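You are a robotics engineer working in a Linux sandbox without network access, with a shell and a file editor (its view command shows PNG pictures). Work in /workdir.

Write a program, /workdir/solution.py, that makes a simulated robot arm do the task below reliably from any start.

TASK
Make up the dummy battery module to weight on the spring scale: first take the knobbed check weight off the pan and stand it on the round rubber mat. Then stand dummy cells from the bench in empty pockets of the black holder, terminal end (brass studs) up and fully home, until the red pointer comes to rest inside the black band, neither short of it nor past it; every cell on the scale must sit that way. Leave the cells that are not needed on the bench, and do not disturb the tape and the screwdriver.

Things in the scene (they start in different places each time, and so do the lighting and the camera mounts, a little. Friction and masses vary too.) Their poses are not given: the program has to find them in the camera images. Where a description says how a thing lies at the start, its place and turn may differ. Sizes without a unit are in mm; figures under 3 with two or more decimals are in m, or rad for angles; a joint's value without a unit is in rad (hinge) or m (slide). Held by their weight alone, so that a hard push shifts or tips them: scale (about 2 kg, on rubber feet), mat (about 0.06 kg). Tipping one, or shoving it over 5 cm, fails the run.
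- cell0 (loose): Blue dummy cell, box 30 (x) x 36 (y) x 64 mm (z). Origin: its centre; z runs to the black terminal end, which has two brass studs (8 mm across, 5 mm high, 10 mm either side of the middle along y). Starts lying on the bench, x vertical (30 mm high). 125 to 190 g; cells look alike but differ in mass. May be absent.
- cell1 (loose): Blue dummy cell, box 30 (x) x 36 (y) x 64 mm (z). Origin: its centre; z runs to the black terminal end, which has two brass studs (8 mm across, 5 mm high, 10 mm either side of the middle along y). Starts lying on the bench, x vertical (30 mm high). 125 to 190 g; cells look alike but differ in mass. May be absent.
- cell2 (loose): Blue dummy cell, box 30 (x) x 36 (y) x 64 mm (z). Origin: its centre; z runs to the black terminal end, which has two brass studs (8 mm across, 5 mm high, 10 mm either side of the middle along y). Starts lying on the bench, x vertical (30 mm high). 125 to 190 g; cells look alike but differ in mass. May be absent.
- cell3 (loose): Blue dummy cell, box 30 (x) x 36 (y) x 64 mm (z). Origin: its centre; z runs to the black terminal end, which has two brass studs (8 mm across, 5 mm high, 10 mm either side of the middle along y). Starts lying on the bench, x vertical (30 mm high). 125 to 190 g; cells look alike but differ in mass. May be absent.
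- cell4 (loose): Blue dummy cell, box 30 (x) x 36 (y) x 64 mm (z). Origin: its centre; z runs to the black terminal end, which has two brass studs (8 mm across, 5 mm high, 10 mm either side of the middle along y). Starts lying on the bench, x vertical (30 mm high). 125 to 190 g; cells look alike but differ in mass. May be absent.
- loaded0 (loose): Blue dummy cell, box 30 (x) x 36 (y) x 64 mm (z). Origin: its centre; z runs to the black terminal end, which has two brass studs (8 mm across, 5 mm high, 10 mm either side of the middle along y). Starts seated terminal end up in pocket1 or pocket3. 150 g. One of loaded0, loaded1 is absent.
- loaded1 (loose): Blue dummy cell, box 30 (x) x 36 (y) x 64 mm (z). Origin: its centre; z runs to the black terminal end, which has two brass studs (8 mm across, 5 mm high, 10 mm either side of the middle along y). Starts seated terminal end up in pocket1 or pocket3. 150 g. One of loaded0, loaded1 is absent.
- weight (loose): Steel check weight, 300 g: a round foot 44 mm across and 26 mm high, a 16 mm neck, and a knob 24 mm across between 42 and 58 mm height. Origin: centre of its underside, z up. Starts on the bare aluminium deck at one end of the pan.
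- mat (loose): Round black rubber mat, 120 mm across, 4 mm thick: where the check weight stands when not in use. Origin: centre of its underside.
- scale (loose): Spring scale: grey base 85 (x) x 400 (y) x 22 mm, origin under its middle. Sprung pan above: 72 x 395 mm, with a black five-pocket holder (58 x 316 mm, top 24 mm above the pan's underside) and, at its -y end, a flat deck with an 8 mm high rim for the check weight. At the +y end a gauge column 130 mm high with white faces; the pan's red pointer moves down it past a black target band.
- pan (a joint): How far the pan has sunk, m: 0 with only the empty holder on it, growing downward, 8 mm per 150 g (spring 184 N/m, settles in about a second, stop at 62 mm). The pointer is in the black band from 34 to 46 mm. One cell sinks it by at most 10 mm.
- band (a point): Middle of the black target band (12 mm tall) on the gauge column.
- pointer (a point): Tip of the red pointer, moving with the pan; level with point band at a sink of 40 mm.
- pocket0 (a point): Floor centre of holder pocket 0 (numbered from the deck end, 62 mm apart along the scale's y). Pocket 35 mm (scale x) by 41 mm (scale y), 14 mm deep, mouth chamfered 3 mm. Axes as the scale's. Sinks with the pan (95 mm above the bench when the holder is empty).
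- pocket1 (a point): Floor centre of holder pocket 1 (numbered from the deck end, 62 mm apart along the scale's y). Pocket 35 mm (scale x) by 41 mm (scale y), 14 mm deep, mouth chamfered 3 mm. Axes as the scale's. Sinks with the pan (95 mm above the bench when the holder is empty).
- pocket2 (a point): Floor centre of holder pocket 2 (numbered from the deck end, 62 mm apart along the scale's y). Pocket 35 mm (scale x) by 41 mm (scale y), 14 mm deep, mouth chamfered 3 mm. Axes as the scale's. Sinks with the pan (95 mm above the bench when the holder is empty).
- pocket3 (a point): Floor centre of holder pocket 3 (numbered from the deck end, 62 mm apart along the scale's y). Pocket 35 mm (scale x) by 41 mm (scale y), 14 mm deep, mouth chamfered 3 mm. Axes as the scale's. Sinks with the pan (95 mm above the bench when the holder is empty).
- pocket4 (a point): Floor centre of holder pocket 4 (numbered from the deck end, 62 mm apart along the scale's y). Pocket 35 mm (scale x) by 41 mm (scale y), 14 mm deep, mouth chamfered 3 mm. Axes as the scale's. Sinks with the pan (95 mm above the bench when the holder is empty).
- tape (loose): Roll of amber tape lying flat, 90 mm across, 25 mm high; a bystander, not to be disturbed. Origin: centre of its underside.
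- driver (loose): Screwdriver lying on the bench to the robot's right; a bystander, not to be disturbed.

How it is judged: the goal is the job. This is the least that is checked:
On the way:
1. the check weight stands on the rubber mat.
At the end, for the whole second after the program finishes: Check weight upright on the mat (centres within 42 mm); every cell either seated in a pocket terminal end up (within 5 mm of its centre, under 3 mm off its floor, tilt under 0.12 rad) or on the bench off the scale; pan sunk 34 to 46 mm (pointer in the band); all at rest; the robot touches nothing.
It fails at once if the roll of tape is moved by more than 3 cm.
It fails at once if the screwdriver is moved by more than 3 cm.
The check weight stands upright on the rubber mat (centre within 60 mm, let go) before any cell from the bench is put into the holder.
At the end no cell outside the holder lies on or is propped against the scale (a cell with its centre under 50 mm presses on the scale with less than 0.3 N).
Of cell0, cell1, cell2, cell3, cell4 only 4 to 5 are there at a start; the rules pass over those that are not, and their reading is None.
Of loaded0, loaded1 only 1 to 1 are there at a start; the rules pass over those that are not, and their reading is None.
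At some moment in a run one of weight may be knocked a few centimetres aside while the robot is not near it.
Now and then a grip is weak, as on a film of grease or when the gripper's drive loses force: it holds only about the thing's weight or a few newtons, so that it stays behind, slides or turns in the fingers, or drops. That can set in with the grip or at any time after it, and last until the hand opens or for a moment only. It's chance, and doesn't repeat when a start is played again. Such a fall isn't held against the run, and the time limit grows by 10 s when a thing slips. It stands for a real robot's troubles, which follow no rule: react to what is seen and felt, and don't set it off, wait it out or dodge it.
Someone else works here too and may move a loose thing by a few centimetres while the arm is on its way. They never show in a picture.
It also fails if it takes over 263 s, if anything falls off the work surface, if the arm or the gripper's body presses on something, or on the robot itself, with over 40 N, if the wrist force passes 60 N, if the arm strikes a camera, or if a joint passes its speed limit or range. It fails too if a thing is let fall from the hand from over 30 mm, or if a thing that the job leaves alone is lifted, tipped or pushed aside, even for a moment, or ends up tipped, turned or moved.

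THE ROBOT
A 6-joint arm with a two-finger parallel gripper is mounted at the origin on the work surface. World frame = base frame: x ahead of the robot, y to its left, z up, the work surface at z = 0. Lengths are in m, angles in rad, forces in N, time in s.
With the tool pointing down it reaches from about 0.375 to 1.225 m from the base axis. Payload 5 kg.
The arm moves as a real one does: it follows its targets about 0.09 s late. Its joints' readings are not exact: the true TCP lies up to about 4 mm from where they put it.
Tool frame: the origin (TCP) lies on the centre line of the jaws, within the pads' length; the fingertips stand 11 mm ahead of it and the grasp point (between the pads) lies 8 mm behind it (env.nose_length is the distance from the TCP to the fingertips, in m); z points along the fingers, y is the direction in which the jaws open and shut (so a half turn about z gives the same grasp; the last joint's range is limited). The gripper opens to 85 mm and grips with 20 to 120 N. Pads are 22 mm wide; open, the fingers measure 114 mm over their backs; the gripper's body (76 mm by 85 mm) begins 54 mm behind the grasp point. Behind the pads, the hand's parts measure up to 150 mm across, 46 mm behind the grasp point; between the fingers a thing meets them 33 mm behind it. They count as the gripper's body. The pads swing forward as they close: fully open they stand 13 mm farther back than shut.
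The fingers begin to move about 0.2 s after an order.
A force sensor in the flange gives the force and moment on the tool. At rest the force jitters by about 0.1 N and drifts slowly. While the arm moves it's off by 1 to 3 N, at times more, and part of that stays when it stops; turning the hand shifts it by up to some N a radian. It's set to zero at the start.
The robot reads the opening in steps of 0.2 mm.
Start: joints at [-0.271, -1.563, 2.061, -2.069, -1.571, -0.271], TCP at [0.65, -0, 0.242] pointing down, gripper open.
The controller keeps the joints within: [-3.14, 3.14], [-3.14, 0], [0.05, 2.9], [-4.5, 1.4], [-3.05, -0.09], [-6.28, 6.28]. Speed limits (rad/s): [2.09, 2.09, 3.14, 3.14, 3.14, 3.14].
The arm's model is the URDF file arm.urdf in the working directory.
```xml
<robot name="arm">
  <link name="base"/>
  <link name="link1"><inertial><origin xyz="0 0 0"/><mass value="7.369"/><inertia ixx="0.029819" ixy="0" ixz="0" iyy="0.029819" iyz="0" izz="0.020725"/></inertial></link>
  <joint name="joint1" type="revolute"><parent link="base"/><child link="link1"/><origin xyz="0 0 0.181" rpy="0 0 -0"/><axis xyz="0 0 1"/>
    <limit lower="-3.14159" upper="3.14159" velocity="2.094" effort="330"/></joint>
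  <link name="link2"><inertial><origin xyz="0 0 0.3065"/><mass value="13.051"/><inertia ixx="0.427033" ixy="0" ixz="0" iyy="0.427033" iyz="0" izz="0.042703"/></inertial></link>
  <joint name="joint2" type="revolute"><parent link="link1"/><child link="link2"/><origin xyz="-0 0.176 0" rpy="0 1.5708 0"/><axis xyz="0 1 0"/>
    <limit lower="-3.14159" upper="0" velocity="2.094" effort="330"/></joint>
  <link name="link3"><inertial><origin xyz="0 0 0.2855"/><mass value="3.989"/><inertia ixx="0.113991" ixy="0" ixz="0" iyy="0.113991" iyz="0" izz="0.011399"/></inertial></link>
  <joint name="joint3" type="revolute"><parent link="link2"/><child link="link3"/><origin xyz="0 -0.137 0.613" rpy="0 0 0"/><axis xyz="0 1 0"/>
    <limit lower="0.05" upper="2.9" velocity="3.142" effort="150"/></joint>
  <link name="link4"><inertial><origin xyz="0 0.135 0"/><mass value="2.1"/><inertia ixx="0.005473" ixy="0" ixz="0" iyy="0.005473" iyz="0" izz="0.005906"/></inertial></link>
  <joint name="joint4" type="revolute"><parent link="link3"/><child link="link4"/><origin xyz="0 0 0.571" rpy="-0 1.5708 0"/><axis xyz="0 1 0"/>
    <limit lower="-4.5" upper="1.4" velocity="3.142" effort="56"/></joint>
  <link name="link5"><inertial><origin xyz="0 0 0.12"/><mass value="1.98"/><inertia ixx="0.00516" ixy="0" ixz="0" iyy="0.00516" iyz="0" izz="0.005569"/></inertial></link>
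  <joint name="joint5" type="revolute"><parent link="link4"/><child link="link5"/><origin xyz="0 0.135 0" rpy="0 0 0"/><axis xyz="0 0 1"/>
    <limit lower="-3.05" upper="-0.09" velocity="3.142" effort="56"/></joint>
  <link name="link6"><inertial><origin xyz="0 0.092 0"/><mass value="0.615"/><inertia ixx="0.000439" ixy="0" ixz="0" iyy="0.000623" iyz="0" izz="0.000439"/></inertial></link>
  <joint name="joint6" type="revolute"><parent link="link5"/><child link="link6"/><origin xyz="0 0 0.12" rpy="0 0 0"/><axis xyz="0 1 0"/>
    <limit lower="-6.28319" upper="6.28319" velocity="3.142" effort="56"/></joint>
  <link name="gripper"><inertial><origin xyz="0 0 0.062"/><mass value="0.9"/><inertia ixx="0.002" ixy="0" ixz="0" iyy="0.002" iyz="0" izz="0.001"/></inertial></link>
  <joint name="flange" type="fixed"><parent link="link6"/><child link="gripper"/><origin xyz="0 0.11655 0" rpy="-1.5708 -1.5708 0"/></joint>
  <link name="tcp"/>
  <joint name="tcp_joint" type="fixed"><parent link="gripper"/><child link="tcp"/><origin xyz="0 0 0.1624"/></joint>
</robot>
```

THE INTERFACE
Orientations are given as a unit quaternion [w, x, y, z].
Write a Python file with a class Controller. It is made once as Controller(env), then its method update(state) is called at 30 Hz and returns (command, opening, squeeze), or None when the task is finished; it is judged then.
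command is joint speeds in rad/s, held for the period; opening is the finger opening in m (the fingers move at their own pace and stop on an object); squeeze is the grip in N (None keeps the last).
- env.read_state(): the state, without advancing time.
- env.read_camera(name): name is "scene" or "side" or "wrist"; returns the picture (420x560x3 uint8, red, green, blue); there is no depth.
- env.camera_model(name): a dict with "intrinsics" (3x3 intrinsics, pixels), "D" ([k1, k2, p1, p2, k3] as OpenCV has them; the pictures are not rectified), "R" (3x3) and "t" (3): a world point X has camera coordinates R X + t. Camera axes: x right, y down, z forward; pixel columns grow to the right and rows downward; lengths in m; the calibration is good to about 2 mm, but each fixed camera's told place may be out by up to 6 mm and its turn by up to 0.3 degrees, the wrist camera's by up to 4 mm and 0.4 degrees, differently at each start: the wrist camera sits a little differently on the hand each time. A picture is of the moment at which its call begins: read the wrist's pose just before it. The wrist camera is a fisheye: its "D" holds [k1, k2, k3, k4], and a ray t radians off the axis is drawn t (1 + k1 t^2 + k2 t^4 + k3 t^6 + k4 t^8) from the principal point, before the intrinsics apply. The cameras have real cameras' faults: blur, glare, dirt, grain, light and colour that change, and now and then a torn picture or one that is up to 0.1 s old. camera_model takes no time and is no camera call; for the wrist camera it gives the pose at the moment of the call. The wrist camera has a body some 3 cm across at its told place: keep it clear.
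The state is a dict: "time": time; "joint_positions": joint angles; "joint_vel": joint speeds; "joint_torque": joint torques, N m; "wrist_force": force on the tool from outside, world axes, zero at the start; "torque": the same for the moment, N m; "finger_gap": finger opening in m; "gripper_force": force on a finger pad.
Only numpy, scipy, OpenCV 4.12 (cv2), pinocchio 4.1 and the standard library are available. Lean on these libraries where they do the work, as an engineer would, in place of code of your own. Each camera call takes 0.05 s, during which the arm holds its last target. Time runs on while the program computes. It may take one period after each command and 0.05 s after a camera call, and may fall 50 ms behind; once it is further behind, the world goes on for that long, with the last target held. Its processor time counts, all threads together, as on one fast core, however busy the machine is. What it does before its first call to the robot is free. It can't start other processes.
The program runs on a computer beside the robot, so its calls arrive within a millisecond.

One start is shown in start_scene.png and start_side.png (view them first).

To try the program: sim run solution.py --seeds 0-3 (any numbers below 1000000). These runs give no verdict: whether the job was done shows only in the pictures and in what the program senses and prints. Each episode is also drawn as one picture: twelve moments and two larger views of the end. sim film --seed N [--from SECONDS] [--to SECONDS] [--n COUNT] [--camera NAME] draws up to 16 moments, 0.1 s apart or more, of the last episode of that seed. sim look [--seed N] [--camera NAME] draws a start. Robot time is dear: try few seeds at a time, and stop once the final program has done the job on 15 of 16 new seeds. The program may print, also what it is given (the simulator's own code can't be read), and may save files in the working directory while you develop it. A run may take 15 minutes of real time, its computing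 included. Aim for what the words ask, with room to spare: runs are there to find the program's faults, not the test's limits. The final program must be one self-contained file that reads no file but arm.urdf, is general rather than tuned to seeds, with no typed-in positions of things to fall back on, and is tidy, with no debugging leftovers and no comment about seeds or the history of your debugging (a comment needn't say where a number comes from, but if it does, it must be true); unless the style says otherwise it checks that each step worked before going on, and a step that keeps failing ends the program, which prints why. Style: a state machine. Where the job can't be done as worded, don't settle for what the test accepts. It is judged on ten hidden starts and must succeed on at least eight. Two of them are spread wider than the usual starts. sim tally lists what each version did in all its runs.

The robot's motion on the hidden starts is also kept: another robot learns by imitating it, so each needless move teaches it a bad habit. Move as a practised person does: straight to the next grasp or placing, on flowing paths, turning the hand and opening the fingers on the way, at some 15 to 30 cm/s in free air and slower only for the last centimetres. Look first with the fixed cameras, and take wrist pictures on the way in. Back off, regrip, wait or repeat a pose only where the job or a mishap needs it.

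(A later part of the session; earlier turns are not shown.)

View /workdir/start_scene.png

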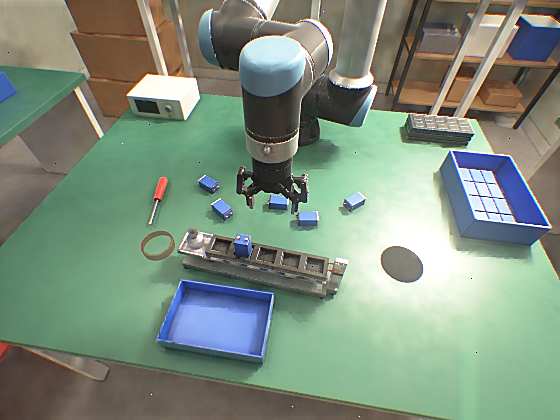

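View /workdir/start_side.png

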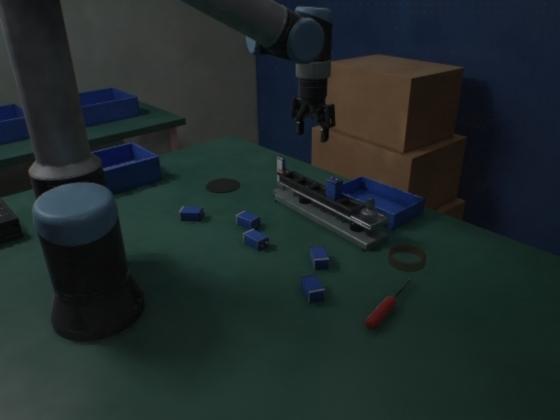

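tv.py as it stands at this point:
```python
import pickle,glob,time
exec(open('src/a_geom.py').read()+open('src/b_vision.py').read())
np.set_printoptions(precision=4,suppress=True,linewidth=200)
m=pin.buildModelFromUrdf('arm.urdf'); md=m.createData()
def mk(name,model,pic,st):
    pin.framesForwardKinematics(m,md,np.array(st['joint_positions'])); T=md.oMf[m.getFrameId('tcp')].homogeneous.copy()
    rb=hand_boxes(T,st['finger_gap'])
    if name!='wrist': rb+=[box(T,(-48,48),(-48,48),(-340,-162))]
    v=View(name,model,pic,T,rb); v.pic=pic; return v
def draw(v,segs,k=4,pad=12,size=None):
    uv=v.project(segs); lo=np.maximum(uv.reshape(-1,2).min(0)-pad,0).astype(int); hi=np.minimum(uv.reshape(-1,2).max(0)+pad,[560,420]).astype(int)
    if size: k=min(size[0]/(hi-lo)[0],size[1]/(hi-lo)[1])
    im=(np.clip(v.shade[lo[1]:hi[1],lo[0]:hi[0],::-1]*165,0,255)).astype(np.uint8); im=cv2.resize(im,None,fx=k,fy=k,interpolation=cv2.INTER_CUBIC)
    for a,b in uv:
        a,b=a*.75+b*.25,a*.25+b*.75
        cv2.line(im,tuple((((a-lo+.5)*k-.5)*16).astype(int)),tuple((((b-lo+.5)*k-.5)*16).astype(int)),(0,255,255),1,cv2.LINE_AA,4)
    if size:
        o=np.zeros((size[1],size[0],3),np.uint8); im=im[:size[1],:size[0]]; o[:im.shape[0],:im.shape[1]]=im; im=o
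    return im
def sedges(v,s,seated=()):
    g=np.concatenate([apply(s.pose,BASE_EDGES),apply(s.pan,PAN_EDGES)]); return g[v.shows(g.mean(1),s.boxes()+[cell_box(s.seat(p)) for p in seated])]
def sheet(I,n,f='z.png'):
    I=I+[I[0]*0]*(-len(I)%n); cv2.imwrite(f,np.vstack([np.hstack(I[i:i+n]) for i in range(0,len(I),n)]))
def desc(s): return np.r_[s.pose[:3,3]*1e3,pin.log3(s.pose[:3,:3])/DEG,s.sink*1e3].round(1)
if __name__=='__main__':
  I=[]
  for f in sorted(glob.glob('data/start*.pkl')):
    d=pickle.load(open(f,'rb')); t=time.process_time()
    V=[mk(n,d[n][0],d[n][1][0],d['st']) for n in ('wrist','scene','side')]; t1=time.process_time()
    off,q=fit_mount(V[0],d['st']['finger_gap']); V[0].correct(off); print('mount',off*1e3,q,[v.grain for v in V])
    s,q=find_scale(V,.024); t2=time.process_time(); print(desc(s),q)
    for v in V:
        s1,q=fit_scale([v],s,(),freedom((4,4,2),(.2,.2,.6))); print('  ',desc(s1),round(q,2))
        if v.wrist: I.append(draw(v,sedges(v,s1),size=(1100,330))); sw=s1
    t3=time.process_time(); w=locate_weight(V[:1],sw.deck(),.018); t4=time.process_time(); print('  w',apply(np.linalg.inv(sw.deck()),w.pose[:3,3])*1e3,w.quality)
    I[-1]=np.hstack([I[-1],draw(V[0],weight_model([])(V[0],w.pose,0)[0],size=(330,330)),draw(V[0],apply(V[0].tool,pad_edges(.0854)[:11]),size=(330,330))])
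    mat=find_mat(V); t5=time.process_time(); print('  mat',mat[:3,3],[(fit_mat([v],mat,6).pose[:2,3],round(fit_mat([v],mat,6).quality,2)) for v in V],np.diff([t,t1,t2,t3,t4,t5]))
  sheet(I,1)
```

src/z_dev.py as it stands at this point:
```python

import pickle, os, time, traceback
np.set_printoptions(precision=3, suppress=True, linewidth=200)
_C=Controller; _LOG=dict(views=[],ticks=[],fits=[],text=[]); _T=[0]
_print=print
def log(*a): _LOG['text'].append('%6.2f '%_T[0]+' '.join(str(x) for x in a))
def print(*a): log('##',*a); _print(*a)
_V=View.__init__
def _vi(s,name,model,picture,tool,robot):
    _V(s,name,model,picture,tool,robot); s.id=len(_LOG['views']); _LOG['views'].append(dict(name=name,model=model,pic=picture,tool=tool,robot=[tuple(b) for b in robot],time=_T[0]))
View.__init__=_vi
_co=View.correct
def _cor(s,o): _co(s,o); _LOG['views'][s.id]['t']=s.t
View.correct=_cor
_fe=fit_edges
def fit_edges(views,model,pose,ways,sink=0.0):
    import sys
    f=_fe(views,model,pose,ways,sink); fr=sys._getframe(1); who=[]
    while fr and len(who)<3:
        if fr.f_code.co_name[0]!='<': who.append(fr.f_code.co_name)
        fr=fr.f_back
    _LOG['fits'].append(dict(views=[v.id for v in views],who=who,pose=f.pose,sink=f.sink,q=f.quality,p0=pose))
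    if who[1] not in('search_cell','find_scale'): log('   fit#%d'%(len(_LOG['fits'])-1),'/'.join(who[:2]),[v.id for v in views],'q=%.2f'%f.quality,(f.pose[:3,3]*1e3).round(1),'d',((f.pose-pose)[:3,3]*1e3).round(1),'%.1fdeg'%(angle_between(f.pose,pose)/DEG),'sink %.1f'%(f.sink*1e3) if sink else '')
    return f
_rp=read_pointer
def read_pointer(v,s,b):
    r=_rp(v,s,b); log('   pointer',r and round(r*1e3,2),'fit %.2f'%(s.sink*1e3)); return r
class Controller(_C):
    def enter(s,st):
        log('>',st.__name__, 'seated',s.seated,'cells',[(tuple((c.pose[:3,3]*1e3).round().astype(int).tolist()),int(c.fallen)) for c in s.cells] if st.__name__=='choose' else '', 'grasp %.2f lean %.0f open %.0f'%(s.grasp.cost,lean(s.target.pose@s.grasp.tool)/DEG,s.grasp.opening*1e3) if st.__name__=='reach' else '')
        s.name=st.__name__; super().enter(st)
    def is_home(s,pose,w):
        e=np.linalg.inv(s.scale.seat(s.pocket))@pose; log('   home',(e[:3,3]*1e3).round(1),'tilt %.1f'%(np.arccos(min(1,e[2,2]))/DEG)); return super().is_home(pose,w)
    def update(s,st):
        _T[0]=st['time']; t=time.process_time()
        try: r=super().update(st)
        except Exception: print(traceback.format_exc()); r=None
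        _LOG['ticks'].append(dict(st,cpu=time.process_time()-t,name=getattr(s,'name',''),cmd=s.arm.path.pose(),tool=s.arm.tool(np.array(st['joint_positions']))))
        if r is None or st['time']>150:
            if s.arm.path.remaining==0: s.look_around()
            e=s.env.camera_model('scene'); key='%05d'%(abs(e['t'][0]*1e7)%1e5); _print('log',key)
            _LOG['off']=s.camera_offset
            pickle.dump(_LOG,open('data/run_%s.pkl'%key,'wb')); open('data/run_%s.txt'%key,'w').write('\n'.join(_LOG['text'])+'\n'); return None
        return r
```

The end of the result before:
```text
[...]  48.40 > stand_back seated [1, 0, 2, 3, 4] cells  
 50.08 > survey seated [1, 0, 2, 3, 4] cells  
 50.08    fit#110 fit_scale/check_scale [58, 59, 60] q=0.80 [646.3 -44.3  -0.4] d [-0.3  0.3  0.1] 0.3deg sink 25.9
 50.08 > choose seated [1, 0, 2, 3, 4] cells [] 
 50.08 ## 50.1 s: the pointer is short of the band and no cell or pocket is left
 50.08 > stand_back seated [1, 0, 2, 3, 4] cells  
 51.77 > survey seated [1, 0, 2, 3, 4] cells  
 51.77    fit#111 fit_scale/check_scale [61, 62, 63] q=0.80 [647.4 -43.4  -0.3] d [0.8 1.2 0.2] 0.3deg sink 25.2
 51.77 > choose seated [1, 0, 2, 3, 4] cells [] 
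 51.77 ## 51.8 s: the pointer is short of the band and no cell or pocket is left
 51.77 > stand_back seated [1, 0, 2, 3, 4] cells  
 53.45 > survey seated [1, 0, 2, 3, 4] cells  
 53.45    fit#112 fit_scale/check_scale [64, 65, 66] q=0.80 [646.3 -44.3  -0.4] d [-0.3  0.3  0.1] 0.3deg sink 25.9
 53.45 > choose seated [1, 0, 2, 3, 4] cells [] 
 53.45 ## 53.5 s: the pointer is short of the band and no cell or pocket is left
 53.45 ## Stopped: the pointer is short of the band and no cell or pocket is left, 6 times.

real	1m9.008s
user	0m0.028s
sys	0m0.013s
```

View /workdir/pics/film_8_2.png

```bash
cd /workdir; cat > rv.py <<'E'
import pickle,sys,time,glob
exec(open('solution.py').read())
np.set_printoptions(precision=2,suppress=True,linewidth=200)
src=open('tv.py').read(); exec(src[src.index('def draw'):src.index("if __name__")])
def load(k): return pickle.load(open('data/run_%s.pkl'%k,'rb'))
def view(L,i):
    d=L['views'][i]; v=View(d['name'],d['model'],d['pic'],d['tool'],[Box(*b) for b in d['robot']]); v.t=d.get('t',v.t); return v
def show(L,n,size=(900,500),vi=0,pad=25):
    f=L['fits'][n]; v=view(L,f['views'][vi]); w=f['who'][0]; T=f['pose']
    if w=='fit_scale': g=sedges(v,Scale(T,f['sink']))
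    elif w=='fit_cell': g=visible(v,apply(T,CELL_EDGES),[cell_box(T)])[0]
    elif w=='fit_mat': g=apply(T,MAT_EDGES)
    else: g=weight_model([])(v,T,0)[0]
    im=draw(v,g,size=size,pad=pad); cv2.putText(im,'%d q%.2f'%(n,f['q']),(5,20),0,.7,(0,0,255),2); return im
if __name__=='__main__':
    L=load(sys.argv[1]); I=[]
    for a in sys.argv[2:]:
        if a[0]=='v': I.append(cv2.copyMakeBorder(cv2.resize(L['views'][int(a[1:])]['pic'][...,::-1],(667,500)),0,0,0,233,0))
        else: I.append(show(L,int(a.split('.')[0]),vi=int((a+'.0').split('.')[1])))
    sheet(I,2)
E
python3 rv.py 23083 v31 70 71 61 45 88 63 105
```

View /workdir/z.png

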